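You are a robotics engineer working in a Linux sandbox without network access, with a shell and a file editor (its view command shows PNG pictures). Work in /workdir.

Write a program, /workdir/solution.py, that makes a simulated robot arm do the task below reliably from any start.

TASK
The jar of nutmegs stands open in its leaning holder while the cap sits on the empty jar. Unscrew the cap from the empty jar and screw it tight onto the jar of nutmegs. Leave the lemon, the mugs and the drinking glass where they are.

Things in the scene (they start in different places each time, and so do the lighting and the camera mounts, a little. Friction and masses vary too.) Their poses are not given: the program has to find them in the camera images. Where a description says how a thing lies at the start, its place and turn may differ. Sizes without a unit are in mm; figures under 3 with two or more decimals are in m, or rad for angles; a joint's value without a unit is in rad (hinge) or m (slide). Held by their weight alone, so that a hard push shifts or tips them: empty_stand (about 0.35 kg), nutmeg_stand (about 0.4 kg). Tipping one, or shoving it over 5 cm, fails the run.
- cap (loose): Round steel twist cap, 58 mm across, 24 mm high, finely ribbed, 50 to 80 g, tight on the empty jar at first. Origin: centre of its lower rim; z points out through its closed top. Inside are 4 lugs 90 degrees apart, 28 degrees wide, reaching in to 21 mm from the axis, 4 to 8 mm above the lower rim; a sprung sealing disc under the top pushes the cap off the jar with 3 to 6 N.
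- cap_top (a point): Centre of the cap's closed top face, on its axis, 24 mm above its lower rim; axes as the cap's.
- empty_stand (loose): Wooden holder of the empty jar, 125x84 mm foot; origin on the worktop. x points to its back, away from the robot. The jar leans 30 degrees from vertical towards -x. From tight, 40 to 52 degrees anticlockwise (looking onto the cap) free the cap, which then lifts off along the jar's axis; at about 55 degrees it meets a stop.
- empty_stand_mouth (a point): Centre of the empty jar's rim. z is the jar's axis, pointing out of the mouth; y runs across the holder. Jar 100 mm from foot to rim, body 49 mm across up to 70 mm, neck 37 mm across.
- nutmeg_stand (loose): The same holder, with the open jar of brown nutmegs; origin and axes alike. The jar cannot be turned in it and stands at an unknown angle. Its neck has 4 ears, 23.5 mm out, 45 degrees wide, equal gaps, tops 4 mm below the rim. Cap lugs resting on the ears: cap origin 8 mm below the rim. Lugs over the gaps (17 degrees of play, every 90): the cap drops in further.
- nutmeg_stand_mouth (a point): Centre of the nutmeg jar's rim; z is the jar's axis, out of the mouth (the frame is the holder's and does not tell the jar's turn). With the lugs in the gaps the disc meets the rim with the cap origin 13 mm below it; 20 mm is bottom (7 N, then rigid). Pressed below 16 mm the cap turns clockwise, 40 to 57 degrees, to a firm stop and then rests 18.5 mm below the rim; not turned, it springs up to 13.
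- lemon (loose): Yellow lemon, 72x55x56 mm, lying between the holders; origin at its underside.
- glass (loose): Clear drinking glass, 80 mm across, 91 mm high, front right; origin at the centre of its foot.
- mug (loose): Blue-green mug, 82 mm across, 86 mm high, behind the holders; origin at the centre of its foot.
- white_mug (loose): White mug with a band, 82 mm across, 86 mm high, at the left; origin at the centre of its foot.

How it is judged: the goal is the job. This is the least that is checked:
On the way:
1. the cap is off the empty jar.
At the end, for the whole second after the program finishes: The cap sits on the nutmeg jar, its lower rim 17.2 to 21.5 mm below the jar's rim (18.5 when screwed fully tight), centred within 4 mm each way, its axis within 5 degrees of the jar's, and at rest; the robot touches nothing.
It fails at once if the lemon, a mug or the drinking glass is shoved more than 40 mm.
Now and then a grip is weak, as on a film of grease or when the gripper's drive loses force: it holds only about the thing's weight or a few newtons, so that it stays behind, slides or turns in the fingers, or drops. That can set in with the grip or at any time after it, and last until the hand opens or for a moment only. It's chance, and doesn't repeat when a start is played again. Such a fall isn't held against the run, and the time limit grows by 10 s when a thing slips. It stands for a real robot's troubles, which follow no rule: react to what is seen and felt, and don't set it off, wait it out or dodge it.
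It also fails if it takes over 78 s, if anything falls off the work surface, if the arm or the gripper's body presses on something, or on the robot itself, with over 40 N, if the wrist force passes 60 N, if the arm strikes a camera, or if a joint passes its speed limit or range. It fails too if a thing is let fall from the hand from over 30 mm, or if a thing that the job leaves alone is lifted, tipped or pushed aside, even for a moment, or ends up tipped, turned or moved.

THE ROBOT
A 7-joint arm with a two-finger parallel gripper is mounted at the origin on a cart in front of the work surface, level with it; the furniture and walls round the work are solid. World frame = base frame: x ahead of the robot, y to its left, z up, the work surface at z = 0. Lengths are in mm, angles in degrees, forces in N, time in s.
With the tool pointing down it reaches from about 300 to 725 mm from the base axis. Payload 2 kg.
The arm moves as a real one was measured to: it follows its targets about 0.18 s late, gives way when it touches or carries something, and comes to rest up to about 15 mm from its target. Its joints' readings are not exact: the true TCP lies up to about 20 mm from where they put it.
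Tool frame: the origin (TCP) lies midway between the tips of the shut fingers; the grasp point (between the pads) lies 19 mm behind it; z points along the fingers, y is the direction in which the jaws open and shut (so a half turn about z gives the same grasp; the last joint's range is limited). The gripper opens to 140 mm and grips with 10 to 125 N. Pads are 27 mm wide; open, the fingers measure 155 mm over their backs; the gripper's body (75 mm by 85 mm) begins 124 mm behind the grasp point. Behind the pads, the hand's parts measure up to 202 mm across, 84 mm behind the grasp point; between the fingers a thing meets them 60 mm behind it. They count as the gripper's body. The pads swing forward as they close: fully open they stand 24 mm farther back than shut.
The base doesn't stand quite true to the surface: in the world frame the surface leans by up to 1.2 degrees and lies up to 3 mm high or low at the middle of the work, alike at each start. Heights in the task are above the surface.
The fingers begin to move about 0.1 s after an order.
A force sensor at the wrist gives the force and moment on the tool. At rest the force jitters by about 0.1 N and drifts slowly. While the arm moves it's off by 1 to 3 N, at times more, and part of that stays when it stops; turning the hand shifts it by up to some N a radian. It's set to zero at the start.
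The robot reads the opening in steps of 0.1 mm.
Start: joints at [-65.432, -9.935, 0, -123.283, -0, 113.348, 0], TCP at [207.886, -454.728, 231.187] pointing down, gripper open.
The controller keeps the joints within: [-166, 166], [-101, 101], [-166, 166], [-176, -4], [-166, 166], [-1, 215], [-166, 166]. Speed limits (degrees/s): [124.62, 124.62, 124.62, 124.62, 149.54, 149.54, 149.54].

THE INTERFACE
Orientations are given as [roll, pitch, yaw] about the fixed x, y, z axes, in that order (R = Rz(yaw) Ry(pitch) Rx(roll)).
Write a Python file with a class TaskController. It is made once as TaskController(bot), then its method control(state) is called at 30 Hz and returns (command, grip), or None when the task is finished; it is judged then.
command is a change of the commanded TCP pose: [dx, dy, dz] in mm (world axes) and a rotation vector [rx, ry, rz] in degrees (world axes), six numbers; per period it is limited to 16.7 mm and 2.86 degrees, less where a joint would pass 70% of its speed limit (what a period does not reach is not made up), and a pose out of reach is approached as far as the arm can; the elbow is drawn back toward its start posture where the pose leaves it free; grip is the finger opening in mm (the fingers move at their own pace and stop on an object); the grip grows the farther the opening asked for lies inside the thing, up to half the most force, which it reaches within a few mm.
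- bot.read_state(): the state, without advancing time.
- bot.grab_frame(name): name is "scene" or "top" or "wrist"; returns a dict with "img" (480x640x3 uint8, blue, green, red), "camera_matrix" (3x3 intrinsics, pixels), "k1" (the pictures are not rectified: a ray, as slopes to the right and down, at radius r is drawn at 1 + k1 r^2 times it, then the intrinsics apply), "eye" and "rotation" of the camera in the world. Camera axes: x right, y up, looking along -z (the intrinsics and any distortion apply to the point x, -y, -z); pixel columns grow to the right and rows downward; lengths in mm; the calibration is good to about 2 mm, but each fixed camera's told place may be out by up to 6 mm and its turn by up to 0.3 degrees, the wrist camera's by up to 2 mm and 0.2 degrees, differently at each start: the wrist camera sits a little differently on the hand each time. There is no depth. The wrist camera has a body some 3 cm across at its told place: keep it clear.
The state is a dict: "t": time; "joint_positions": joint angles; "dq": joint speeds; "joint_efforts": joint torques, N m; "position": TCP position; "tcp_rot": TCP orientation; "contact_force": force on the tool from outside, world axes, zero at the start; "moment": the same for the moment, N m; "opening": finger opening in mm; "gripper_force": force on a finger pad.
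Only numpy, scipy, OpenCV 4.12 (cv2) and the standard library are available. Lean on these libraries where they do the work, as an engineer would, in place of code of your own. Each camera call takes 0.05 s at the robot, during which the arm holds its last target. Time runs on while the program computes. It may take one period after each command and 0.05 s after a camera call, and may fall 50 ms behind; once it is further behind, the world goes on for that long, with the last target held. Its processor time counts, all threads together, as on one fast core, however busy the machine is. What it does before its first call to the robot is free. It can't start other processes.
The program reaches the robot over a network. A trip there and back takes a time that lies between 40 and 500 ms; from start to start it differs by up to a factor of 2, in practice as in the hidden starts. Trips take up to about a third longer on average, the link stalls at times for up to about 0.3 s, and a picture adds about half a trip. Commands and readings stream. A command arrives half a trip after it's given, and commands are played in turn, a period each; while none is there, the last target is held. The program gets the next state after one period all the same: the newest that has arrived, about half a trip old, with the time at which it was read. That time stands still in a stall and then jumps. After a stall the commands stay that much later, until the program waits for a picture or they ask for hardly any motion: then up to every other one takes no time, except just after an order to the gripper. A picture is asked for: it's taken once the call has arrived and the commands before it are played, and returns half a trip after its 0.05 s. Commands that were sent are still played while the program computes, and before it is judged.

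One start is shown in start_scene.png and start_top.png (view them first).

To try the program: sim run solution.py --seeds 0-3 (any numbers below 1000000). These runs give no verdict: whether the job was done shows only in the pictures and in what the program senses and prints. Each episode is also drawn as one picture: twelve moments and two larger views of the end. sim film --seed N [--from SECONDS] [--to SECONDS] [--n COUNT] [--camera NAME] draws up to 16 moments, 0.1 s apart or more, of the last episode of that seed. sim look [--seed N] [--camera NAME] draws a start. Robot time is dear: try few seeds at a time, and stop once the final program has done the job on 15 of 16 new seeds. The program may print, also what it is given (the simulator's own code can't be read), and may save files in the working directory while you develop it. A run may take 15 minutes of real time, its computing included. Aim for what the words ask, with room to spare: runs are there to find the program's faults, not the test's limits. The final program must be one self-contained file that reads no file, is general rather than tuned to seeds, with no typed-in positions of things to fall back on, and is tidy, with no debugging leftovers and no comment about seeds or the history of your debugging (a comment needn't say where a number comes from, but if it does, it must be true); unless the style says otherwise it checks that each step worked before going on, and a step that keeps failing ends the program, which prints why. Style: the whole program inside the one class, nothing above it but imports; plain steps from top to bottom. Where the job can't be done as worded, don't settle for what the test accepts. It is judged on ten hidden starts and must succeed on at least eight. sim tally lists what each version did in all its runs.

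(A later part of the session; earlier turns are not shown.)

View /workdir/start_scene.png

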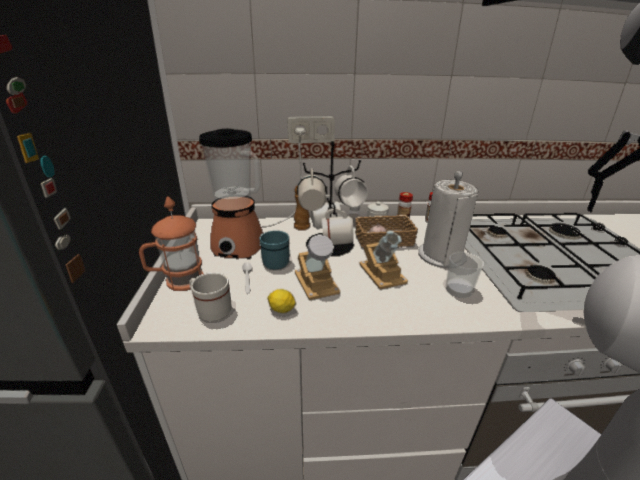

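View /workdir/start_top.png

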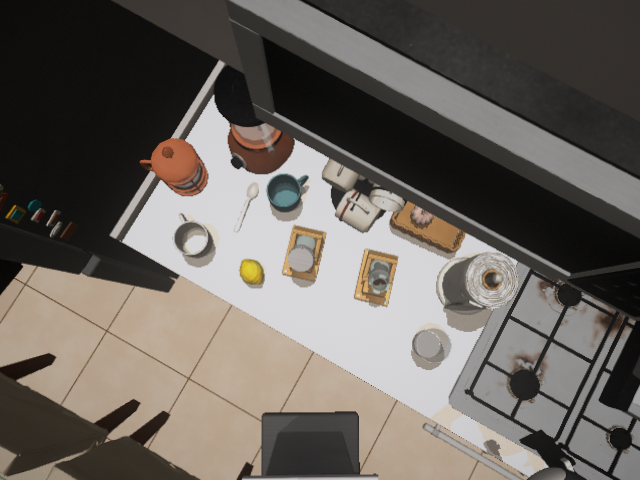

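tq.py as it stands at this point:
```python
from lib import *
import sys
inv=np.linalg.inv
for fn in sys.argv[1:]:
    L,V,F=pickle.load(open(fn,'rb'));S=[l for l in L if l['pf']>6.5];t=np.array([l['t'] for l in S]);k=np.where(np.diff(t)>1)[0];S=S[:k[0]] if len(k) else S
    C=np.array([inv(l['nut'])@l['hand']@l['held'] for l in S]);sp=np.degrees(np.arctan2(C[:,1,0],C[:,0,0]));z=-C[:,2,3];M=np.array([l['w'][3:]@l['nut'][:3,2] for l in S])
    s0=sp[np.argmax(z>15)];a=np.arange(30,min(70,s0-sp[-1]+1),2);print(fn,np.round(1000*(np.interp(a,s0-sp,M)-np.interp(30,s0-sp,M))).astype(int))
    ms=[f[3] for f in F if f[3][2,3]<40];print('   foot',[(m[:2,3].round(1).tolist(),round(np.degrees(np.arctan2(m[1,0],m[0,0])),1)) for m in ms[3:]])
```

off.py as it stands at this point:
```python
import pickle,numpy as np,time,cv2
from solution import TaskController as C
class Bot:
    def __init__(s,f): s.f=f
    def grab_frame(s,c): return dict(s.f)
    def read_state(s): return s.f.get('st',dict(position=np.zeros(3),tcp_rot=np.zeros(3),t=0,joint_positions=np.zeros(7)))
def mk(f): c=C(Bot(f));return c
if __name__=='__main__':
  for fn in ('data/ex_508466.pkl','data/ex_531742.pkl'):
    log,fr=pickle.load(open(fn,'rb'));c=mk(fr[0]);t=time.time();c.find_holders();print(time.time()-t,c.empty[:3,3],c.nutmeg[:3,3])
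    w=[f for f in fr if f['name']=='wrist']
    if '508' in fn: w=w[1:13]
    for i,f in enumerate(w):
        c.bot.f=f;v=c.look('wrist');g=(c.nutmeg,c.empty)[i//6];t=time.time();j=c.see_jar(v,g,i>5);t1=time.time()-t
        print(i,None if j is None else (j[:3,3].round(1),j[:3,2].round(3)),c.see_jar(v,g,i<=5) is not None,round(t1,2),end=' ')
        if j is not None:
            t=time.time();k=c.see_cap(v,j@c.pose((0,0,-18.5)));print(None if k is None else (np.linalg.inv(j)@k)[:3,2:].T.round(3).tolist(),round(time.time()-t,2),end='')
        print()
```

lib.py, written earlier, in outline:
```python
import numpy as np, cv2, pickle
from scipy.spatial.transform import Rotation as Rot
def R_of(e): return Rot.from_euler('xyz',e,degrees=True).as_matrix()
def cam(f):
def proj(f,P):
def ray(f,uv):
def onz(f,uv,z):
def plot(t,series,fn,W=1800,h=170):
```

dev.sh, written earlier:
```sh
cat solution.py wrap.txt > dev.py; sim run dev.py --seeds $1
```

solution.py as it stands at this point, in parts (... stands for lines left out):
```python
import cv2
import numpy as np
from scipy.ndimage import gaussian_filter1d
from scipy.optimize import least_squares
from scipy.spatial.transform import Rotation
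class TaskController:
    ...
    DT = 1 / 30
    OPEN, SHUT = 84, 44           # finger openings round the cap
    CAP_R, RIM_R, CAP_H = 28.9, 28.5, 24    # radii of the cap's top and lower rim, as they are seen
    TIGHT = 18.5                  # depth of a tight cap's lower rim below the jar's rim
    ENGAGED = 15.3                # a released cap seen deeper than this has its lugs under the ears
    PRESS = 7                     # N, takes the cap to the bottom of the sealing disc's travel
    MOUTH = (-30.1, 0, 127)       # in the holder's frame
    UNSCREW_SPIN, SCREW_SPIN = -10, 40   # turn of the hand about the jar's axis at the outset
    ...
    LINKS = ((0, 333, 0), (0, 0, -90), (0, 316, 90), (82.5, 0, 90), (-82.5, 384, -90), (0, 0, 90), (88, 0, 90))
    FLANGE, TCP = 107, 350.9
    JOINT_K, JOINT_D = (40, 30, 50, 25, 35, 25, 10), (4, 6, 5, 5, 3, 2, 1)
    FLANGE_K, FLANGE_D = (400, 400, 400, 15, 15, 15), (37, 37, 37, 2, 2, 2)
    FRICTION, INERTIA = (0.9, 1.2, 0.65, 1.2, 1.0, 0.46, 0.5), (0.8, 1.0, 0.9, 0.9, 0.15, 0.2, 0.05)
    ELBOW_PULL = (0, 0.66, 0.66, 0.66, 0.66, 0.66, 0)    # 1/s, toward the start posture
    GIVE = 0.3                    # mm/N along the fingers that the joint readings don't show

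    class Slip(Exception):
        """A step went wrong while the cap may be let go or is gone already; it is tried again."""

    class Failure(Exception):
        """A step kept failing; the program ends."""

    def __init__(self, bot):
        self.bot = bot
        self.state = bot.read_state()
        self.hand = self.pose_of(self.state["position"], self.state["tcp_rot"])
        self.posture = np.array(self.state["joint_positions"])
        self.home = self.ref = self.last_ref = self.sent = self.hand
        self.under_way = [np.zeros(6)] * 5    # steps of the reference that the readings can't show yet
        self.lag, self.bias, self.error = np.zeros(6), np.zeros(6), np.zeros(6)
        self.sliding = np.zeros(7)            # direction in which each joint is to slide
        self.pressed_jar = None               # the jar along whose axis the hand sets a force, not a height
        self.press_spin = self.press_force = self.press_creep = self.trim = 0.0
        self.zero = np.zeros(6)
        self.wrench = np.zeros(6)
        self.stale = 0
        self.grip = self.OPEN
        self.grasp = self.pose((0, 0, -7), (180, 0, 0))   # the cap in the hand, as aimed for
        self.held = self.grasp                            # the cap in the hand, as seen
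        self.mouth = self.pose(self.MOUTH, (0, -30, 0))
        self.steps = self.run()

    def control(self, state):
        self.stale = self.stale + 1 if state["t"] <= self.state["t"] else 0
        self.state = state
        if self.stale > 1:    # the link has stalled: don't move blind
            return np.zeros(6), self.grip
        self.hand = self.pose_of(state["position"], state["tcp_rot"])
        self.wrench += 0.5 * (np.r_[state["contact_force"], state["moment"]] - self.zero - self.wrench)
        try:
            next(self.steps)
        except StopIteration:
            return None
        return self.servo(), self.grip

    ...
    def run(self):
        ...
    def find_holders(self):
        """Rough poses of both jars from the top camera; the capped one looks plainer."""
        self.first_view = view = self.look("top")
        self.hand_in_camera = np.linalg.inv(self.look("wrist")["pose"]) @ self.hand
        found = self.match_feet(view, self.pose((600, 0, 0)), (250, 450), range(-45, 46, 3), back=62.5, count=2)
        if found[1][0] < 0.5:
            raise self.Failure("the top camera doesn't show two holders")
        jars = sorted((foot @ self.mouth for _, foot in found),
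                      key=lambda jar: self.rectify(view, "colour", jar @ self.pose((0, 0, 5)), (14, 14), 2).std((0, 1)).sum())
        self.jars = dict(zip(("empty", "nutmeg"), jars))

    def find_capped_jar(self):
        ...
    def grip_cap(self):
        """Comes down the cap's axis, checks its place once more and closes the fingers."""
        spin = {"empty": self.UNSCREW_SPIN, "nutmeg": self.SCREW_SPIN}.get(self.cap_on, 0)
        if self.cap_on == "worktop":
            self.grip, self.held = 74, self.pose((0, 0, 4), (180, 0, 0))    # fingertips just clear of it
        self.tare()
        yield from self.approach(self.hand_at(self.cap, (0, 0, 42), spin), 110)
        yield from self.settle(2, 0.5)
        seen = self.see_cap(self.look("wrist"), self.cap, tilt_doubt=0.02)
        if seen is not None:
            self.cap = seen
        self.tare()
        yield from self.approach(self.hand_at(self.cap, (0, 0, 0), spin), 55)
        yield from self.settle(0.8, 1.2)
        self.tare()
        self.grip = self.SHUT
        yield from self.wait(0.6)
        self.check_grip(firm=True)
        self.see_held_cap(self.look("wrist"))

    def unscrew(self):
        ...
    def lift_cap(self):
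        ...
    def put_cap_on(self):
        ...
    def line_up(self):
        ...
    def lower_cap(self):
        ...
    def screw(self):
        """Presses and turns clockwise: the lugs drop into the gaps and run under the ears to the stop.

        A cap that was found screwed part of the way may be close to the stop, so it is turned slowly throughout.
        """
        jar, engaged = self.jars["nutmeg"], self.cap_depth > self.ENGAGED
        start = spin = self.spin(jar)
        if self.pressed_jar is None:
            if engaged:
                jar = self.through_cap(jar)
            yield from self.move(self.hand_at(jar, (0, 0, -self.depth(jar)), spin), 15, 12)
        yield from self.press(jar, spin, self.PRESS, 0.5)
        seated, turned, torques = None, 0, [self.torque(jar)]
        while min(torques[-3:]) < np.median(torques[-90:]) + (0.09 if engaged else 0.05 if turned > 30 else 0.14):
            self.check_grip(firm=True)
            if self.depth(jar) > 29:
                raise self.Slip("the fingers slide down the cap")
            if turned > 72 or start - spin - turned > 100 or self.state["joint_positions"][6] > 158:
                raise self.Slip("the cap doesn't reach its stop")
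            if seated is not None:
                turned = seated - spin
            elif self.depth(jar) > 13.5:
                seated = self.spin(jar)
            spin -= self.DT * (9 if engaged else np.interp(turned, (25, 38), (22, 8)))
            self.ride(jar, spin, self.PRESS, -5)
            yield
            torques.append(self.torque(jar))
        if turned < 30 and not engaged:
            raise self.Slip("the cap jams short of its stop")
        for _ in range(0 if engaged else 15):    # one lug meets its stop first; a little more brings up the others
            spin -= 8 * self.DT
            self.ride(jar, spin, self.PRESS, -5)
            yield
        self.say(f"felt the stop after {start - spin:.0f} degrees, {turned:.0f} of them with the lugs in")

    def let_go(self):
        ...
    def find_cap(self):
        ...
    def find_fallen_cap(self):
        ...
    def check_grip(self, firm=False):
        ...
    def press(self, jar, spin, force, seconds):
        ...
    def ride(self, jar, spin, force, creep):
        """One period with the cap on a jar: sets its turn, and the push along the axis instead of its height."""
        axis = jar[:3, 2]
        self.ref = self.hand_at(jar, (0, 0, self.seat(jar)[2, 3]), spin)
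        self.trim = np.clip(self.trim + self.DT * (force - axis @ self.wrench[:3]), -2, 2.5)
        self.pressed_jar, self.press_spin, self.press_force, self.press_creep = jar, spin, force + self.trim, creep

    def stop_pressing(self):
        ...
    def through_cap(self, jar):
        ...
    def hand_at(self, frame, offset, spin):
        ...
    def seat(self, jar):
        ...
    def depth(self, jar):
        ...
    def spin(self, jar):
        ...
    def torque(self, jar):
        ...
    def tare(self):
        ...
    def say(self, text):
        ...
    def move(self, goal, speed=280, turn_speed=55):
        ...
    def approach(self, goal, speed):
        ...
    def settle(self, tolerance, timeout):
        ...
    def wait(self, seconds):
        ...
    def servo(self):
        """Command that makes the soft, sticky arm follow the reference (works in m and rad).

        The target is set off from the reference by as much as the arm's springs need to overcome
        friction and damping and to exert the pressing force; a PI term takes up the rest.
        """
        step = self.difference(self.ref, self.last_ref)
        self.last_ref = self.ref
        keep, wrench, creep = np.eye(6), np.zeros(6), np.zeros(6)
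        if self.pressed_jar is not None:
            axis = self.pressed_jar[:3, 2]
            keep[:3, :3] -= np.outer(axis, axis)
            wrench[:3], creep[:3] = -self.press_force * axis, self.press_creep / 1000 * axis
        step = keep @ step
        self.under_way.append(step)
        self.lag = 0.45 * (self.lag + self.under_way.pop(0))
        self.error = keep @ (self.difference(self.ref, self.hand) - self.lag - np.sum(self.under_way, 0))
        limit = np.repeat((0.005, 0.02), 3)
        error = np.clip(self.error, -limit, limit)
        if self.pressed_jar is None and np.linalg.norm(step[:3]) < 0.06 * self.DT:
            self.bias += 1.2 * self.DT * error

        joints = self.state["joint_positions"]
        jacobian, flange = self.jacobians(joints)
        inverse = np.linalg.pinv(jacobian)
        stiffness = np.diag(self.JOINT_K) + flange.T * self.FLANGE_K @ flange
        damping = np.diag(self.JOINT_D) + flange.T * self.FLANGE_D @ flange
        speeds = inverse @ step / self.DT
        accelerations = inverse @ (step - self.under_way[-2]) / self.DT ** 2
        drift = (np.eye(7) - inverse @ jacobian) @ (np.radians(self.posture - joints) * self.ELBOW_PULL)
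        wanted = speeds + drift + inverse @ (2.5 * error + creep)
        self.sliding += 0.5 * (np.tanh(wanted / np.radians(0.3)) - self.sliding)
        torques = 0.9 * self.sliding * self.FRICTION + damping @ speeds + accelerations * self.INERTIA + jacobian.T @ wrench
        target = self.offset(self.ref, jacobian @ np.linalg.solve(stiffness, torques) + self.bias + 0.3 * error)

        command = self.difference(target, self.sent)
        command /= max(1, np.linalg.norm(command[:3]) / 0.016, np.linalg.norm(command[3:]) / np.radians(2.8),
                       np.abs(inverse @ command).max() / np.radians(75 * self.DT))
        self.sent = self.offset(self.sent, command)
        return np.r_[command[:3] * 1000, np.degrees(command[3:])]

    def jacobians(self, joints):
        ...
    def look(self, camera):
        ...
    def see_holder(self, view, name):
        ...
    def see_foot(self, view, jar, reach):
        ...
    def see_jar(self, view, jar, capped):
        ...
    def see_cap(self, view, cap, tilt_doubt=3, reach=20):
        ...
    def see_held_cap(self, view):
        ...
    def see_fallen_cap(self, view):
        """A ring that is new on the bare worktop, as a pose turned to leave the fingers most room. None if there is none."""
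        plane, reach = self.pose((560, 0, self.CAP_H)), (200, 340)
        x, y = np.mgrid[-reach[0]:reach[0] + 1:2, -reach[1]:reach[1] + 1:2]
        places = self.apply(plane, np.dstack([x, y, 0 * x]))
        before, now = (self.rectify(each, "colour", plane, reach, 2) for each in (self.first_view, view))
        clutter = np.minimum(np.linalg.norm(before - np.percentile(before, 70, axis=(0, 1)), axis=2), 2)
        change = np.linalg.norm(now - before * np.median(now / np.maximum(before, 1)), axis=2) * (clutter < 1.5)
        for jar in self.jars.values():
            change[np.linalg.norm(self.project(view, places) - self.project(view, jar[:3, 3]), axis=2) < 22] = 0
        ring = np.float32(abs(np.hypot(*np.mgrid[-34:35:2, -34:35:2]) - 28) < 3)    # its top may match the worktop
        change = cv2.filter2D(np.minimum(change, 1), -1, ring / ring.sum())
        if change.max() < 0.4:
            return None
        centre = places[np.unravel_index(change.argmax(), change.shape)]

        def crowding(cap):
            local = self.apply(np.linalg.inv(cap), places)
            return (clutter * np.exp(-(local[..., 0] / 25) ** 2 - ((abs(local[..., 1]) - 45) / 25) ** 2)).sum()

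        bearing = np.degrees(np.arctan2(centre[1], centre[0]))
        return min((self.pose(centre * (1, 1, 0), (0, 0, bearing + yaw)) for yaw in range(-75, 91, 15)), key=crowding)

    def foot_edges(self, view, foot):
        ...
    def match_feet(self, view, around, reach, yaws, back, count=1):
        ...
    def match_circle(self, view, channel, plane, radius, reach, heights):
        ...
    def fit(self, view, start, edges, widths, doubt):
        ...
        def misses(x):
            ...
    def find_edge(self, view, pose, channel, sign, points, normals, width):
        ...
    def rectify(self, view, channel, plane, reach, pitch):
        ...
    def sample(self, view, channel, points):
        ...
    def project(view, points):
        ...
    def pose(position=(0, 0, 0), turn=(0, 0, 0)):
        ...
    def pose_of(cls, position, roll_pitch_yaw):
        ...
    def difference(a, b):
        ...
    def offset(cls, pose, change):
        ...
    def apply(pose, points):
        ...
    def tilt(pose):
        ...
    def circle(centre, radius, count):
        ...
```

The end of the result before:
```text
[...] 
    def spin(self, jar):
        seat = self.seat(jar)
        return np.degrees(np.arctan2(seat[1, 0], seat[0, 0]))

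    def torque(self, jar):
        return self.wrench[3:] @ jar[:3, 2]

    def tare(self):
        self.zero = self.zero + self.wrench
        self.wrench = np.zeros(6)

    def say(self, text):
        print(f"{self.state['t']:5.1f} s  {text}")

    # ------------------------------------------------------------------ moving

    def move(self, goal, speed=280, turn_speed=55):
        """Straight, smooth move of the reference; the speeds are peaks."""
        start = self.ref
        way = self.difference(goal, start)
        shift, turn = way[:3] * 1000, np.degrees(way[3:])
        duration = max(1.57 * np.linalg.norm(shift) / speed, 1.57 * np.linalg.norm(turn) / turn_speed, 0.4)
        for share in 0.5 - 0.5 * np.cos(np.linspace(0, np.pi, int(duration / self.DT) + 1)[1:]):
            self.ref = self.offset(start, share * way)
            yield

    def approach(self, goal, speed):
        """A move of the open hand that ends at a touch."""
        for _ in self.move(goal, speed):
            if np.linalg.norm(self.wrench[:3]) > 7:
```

```bash
cd /workdir; python3 - <<'E'
s=open('solution.py').read()
def rep(a,b):
    global s
    assert a in s,a
    s=s.replace(a,b)
def span(a,b,new):
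    global s
    s=s[:s.index(a)]+new+s[s.index(b):]
span("    def __init__","    def control",'''    def __init__(self, bot):
        self.bot = bot
        self.state = bot.read_state()
        self.stale = 0                        # periods without a new reading
        self.hand = self.home = self.pose_of(self.state["position"], self.state["tcp_rot"])
        self.posture = np.array(self.state["joint_positions"])
        self.wrench, self.zero = np.zeros(6), np.zeros(6)    # smoothed force and moment, and their zero
        self.grip = self.OPEN

        self.ref = self.last_ref = self.sent = self.hand
        self.under_way = [np.zeros(6)] * 5    # steps of the reference that the readings can't show yet
        self.lag, self.bias = np.zeros(6), np.zeros(6)
        self.sliding = np.zeros(7)            # direction in which each joint is to slide
        self.pressed_jar = None               # the jar along whose axis the hand sets a force, not a height
        self.press_spin = self.press_force = self.press_creep = self.trim = 0.0

        self.mouth = self.pose(self.MOUTH, (0, -30, 0))
        self.grasp = self.pose((0, 0, -7), (180, 0, 0))    # the cap in the hand, as aimed for
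        self.held = self.grasp                             # the cap in the hand, as seen
        self.first_view = self.hand_in_camera = self.jars = None
        self.cap = self.cap_depth = None
        self.cap_on = None                    # "empty", "nutmeg", "rim" (loose on top of a jar) or "worktop"
        self.steps = self.run()

''')
rep('''        self.error = keep @ (self.difference(self.ref, self.hand) - self.lag - np.sum(self.under_way, 0))
        limit = np.repeat((0.005, 0.02), 3)
        error = np.clip(self.error, -limit, limit)
''','''        limit = np.repeat((0.005, 0.02), 3)
        error = np.clip(keep @ (self.difference(self.ref, self.hand) - self.lag - np.sum(self.under_way, 0)), -limit, limit)
''')
rep('''        yield from self.wait(0.6)
        self.check_grip(firm=True)
''','''        for _ in range(30):
            if self.state["gripper_force"] > 0.5:
                break
            yield
        yield from self.wait(0.25)
        self.check_grip(firm=True)
''')
rep('''        start = spin = self.spin(jar)
        if self.pressed_jar is None:''','''        start = spin = self.spin(jar)
        self.check_grip(firm=True)
        if self.pressed_jar is None:''')
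rep('''        found = self.match_feet(view, self.pose((600, 0, 0)), (250, 450), range''','''        middle, reach = self.pose((600, 0, 0)), (250, 450)    # the part of the worktop that is searched
        found = self.match_feet(view, middle, reach, range''')
rep("(200, 340)\n","(200, 340)    # the part that is searched\n")
rep('''        while min(torques[-3:]) < np.median(torques[-90:]) + (0.09 if engaged else 0.05 if turned > 30 else 0.14):
            self.check_grip(firm=True)
''','''        while True:
            stop_torque = 0.09 if engaged else 0.05 if turned > 30 else 0.14    # N m; the light holder takes little more
            if min(torques[-3:]) > np.median(torques[-90:]) + stop_torque:
                break
            self.check_grip(firm=True)
''')
rep('''instead of its height."""''','''instead of its height.

        creep (mm/s, outward) is the way the hand should be ready to give, against the joints' friction.
        """''')
open('solution.py','w').write(s)
w=open('wrap.txt').read().replace("err=s.error.copy()","err=s.difference(s.ref,s.hand)").replace("getattr(s,'jars',{})","(s.jars or {})");open('wrap.txt','w').write(w)
E
sim run solution.py --seeds 100-107
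```

```text
seed 100: ran (26.42 s, 0.28 s of it while the program computed)
  peaks (forces smoothed over 0.04 s; joint_speed as a share of its limit): {'wrist_N': 7.71, 'joint_speed': 0.62}
  printed:
      9.9 s  unscrewed by 48 degrees
     11.7 s  the cap is lifted off
     22.2 s  felt the stop after 48 degrees, 44 of them with the lugs in
     24.8 s  the cap is on the nutmeg jar: 18.2 mm deep, 1.4 mm off centre, 0.4 degrees aslant
     24.8 s  done: the cap is tight on the jar of nutmegs
seed 101: ran (39.38 s, 0.18 s of it while the program computed)
  peaks (forces smoothed over 0.04 s; joint_speed as a share of its limit): {'wrist_N': 7.2, 'joint_speed': 0.64}
  printed:
      9.3 s  the grip is weak; looking for the cap to try again
     11.6 s  the cap is on the empty jar: 17.5 mm deep, 0.6 mm off centre, 0.9 degrees aslant
     19.2 s  unscrewed by 38 degrees
     21.1 s  the cap is lifted off
     34.7 s  felt the stop after 106 degrees, 50 of them with the lugs in
     37.7 s  the cap is on the nutmeg jar: 18.3 mm deep, 1.4 mm off centre, 0.9 degrees aslant
     37.7 s  done: the cap is tight on the jar of nutmegs
seed 102: ran (29.0 s, 0.27 s of it while the program computed)
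  peaks (forces smoothed over 0.04 s; joint_speed as a share of its limit): {'wrist_N': 7.12, 'joint_speed': 0.54}
  printed:
     10.4 s  unscrewed by 45 degrees
     12.5 s  the cap is lifted off
     24.6 s  felt the stop after 52 degrees, 48 of them with the lugs in
     27.3 s  the cap is on the nutmeg jar: 20.0 mm deep, 2.3 mm off centre, 1.5 degrees aslant
     27.3 s  done: the cap is tight on the jar of nutmegs
seed 103: ran (32.17 s, 0.14 s of it while the program computed)
  peaks (forces smoothed over 0.04 s; joint_speed as a share of its limit): {'wrist_N': 8.14, 'joint_speed': 0.47}
  printed:
     11.3 s  unscrewed by 46 degrees
     13.2 s  the cap is lifted off
     27.2 s  felt the stop after 105 degrees, 52 of them with the lugs in
     30.4 s  the cap is on the nutmeg jar: 19.2 mm deep, 1.1 mm off centre, 1.8 degrees aslant
     30.4 s  done: the cap is tight on the jar of nutmegs
seed 104: ran (31.53 s, 0.06 s of it while the program computed)
  peaks (forces smoothed over 0.04 s; joint_speed as a share of its limit): {'wrist_N': 7.51, 'joint_speed': 0.67}
  printed:
     10.9 s  unscrewed by 45 degrees
     12.8 s  the cap is lifted off
     26.7 s  felt the stop after 119 degrees, 51 of them with the lugs in
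     30.0 s  the cap is on the nutmeg jar: 19.9 mm deep, 0.7 mm off centre, 1.3 degrees aslant
     30.0 s  done: the cap is tight on the jar of nutmegs
seed 105: ran (29.8 s, 0.07 s of it while the program computed)
  peaks (forces smoothed over 0.04 s; joint_speed as a share of its limit): {'wrist_N': 7.93, 'joint_speed': 0.42}
  printed:
     10.1 s  unscrewed by 48 degrees
     12.1 s  the cap is lifted off
     25.2 s  felt the stop after 77 degrees, 50 of them with the lugs in
     28.2 s  the cap is on the nutmeg jar: 18.5 mm deep, 0.7 mm off centre, 1.7 degrees aslant
     28.2 s  done: the cap is tight on the jar of nutmegs
seed 106: ran (31.41 s, 0.19 s of it while the program computed)
  peaks (forces smoothed over 0.04 s; joint_speed as a share of its limit): {'wrist_N': 8.17, 'joint_speed': 0.45}
  printed:
     12.2 s  unscrewed by 48 degrees
     14.2 s  the cap is lifted off
     27.0 s  felt the stop after 87 degrees, 53 of them with the lugs in
     29.8 s  the cap is on the nutmeg jar: 19.5 mm deep, 0.5 mm off centre, 1.2 degrees aslant
     29.8 s  done: the cap is tight on the jar of nutmegs
seed 107: ran (29.83 s, 0.19 s of it while the program computed)
  peaks (forces smoothed over 0.04 s; joint_speed as a share of its limit): {'wrist_N': 7.72, 'joint_speed': 0.56}
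  printed:
     11.7 s  unscrewed by 50 degrees
     13.6 s  the cap is lifted off
     25.6 s  felt the stop after 91 degrees, 50 of them with the lugs in
     28.4 s  the cap is on the nutmeg jar: 16.4 mm deep, 0.5 mm off centre, 2.3 degrees aslant
     28.4 s  done: the cap is tight on the jar of nutmegs
seed 100 drawn, picture: /workdir/pics/film_30_100.png
seed 101 drawn, picture: /workdir/pics/film_30_101.png
seed 102 drawn, picture: /workdir/pics/film_30_102.png
seed 103 drawn, picture: /workdir/pics/film_30_103.png
seed 104 drawn, picture: /workdir/pics/film_30_104.png
seed 105 drawn, picture: /workdir/pics/film_30_105.png
seed 106 drawn, picture: /workdir/pics/film_30_106.png
seed 107 drawn, picture: /workdir/pics/film_30_107.png
8 run
```

```bash
cd /workdir; mkdir -p data/old; mv data/r_*.pkl data/old/; sh dev.sh 107; OMP_NUM_THREADS=1 python3 off3.py | head -2; python3 pl.py data/r_*.pkl 2 40; python3 tq.py data/r_*.pkl
```

View /workdir/v.png

View /workdir/p.png

```text
seed 107: ran (29.79 s, 0.28 s of it while the program computed)
  peaks (forces smoothed over 0.04 s; joint_speed as a share of its limit): {'wrist_N': 7.65, 'joint_speed': 0.55}
  printed:
      8.0 s  held [ 0.9 -0.5 -5.5] [0.1 0.2]
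     11.7 s  held [ 1.1 -0.4 -5.1] [ 0.1 -0.2]
     11.7 s  unscrewed by 49 degrees
     13.5 s  the cap is lifted off
     15.0 s  held [ 1.2 -0.7 -4.8] [-0.   0.4]
     16.3 s  held [ 1.  -0.7 -4.9] [0.3 0.4]
     25.6 s  felt the stop after 90 degrees, 50 of them with the lugs in
     28.2 s  the cap is on the nutmeg jar: 16.4 mm deep, 0.5 mm off centre, 2.3 degrees aslant
     28.2 s  done: the cap is tight on the jar of nutmegs
    data/r_508673.pkl
seed 107 drawn, picture: /workdir/pics/film_31_107.png
1 run
data/r_508673.pkl [18.3 18.2 18.4 16.3]
0 18.32 0.1 16.26 0.0
data/r_508673.pkl [  0   4  -1   6   3   2   3  -4  19  63  87 101]
   foot [([615.5, 83.8], np.float64(8.5)), ([613.6, 85.8], np.float64(8.6)), ([621.2, 83.7], np.float64(4.1))]
```

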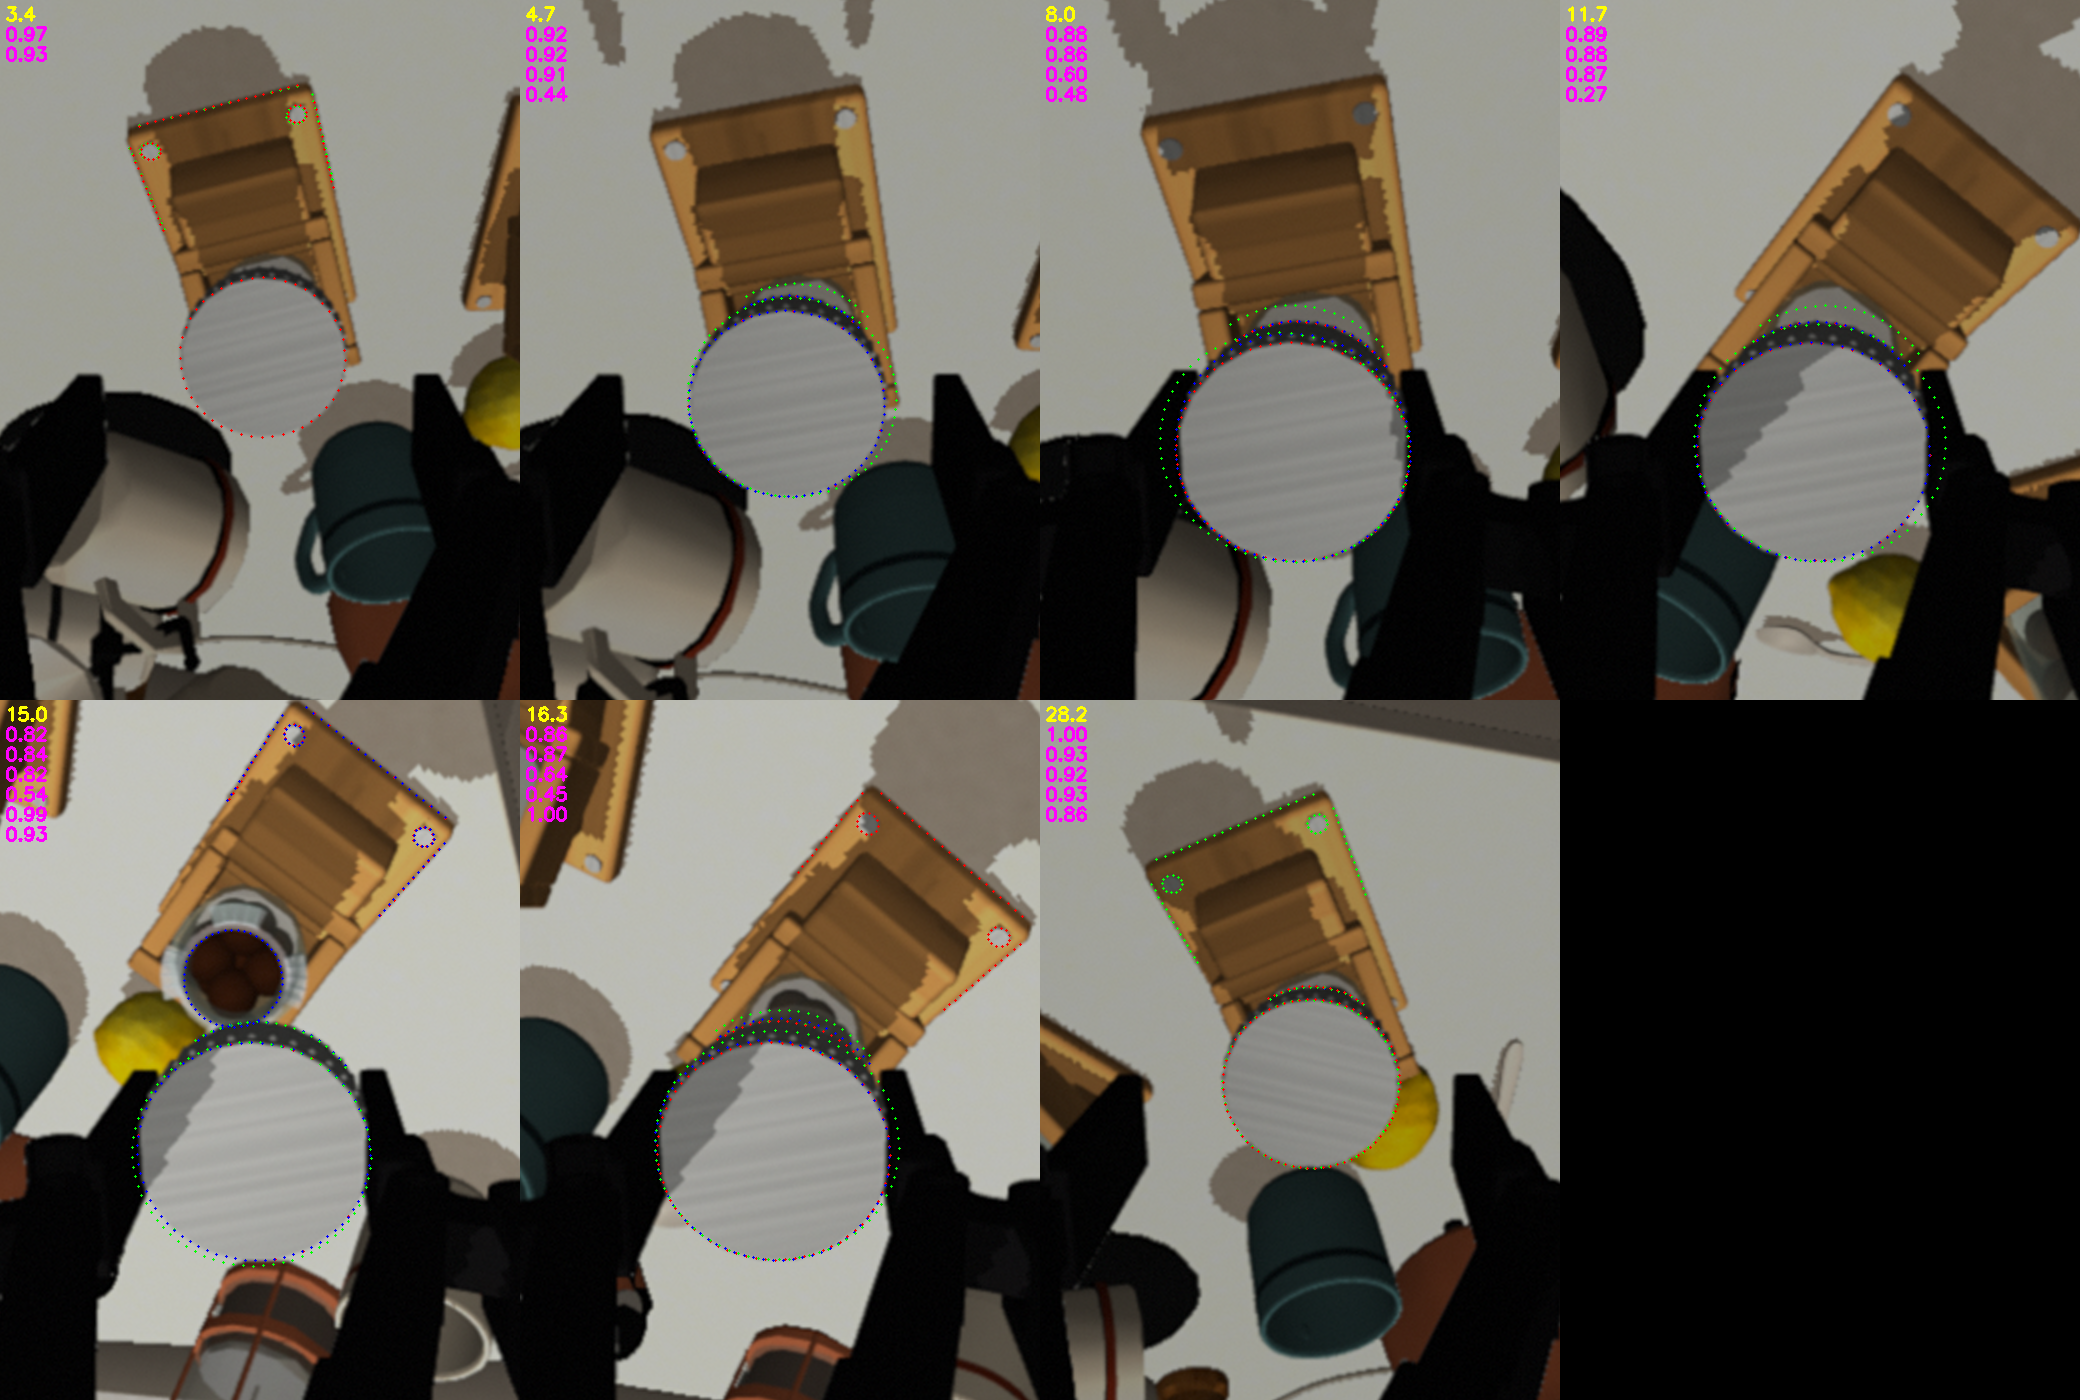

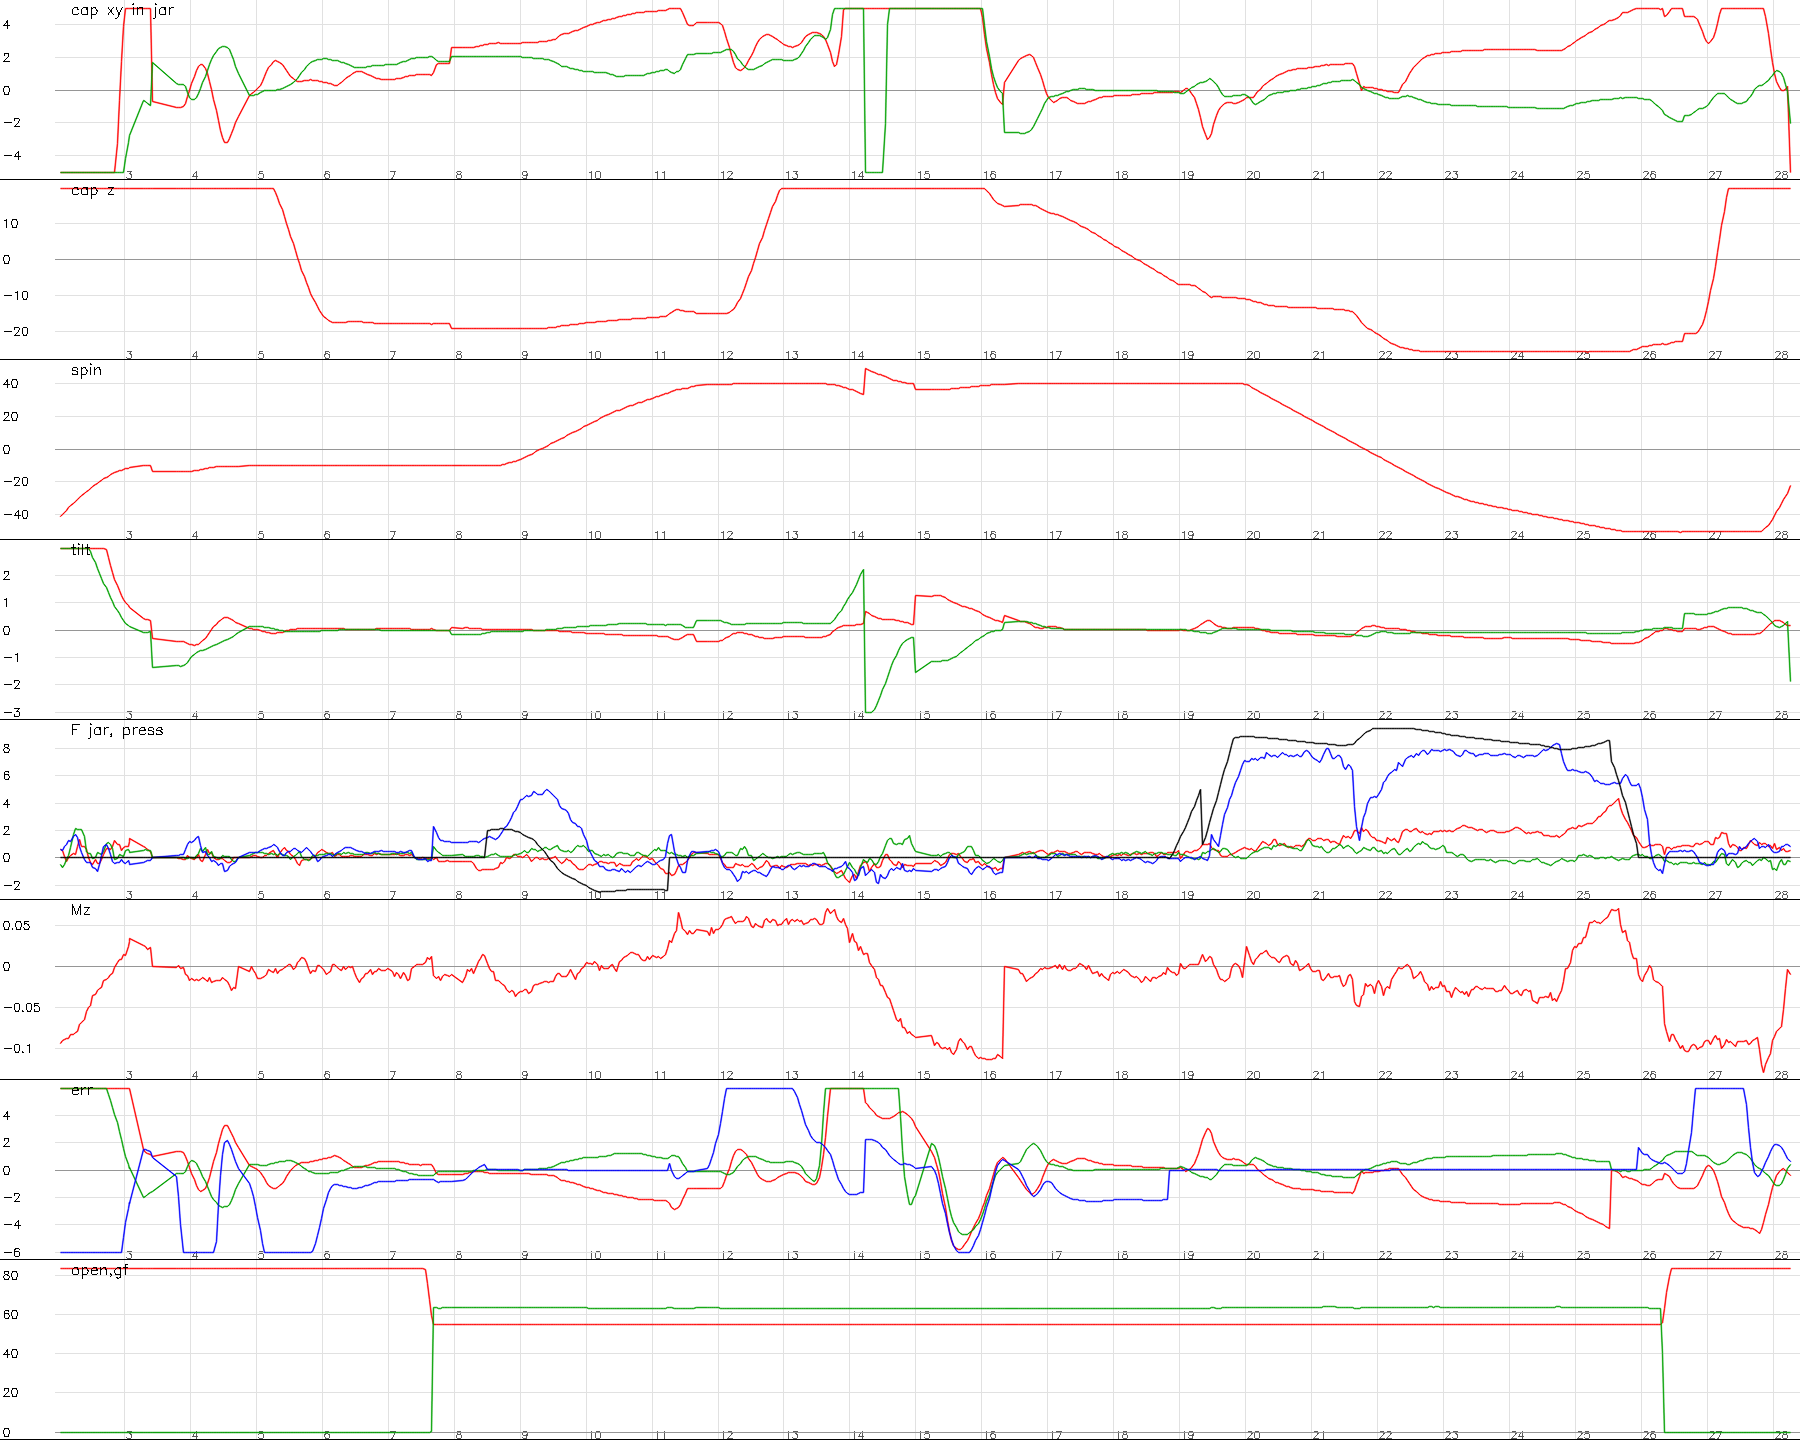

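```bash
cd /workdir; cat > multi.txt <<'E'

_D=TaskController
class TaskController(_D):
    def tour(s,name):
        for off,spin in (((-10,0,60),0),((60,0,60),0),((10,50,60),0),((10,-50,60),0),((0,0,60),40),((0,0,60),-40)):
            yield from s.move(s.hand_at(s.jars[name],off,spin),200,70);yield from s.wait(.6);s.look('wrist');s.V[-1].update(tour=name,q=s.state['joint_positions'],jar=s.jars[name])
    def find_capped_jar(s):
        yield from super().find_capped_jar();yield from s.tour('empty')
    def run(s):
        yield from super().run();yield from s.tour('nutmeg')
E
cat solution.py wrap.txt multi.txt > dev.py; sim run dev.py --seeds 107 | grep -v held; cat > tri.py <<'E'
from off import *
from lib import fk,ray,proj
from scipy.optimize import least_squares
import sys
inv=np.linalg.inv
def TT(q): p,R=fk(q,350.87);T=np.eye(4);T[:3,:3]=R;T[:3,3]=p;return T
L,V,F=pickle.load(open(sys.argv[1],'rb'));c=mk(V[0]);obs=[]
for v in V:
    if 'tour' not in v: continue
    c.bot.f=v;w=c.look('wrist');j=c.see_foot(w,v['jar'],24);k=c.see_cap(w,j@c.pose((0,0,-15)));ft=j@inv(c.mouth);px=[]
    for s in (1,-1):
        P,N=c.circle((0,0,0),4.2,24);T,_=c.fit(w,ft@c.pose((-54.9,33.07*s,12.25)),[('wood',1,P,N)],(2,1.5),(9,9,.01,.01,.01,.01));px.append(c.project(w,T[:3,3]))
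    px.append(c.project(w,c.apply(k,(0,0,24))));obs.append((v,np.array(px),v['tour']=='nutmeg',j,k));print(v['tour'],'single view',round(-(inv(j)@k)[2,3],1))
X0=np.array([[*c.apply(o[3]@inv(c.mouth),[(-54.9,33,12.25),(-54.9,-33,12.25)]),c.apply(o[4],(0,0,24))] for o in (obs[0],obs[-1])])
def corr(x,v): return TT(v['q'])@inv(TT(v['q']+x[:7])@c.pose(x[7:10],x[10:13]))
def res(x):
    X=X0+x[13:].reshape(2,3,3)
    return np.concatenate([(x[:13]-np.r_[0,.46,.03,-.55,1.3,-.51,.9,np.zeros(6)])*np.r_[[1]*7,[.2]*3,[1.5]*3]]+[(c.project(v,c.apply(corr(x,v),X[int(n)]))-px).ravel() for v,px,n,j,k in obs])
r=least_squares(res,np.zeros(31),loss='soft_l1',f_scale=.3);X=X0+r.x[13:].reshape(2,3,3);print('px rms',r.fun[13:].std().round(2))
for n in (0,1):
    a=np.mean([inv(corr(r.x,o[0]))[:3,:3]@o[3][:3,2] for o in obs if o[2]==n],0);ref=c.apply(inv(c.mouth),(-54.9,0,12.25))[2]
    print(n,'screws',np.linalg.norm(X[n,0]-X[n,1]).round(2),'depth',(24-((X[n,2]-X[n,:2].mean(0))@a+ref)).round(2))
E
OMP_NUM_THREADS=1 python3 tri.py data/r_508673.pkl
```

```text
seed 107: ran (48.53 s, 0.2 s of it while the program computed)
  peaks (forces smoothed over 0.04 s; joint_speed as a share of its limit): {'wrist_N': 7.57, 'joint_speed': 0.56}
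  printed:
     20.9 s  unscrewed by 50 degrees
     22.8 s  the cap is lifted off
     34.9 s  felt the stop after 92 degrees, 51 of them with the lugs in
     37.7 s  the cap is on the nutmeg jar: 16.4 mm deep, 0.7 mm off centre, 2.6 degrees aslant
     37.7 s  done: the cap is tight on the jar of nutmegs
    data/r_508673.pkl
seed 107 drawn, picture: /workdir/pics/film_32_107.png
1 run
empty single view 18.3
empty single view 16.6
empty single view 17.1
empty single view 18.5
empty single view 18.8
empty single view 16.7
nutmeg single view 16.4
nutmeg single view 16.3
nutmeg single view 16.2
nutmeg single view 18.0
nutmeg single view 18.3
nutmeg single view 17.1
px rms 0.09
0 screws 66.14 depth 18.37
1 screws 66.14 depth 18.74
```

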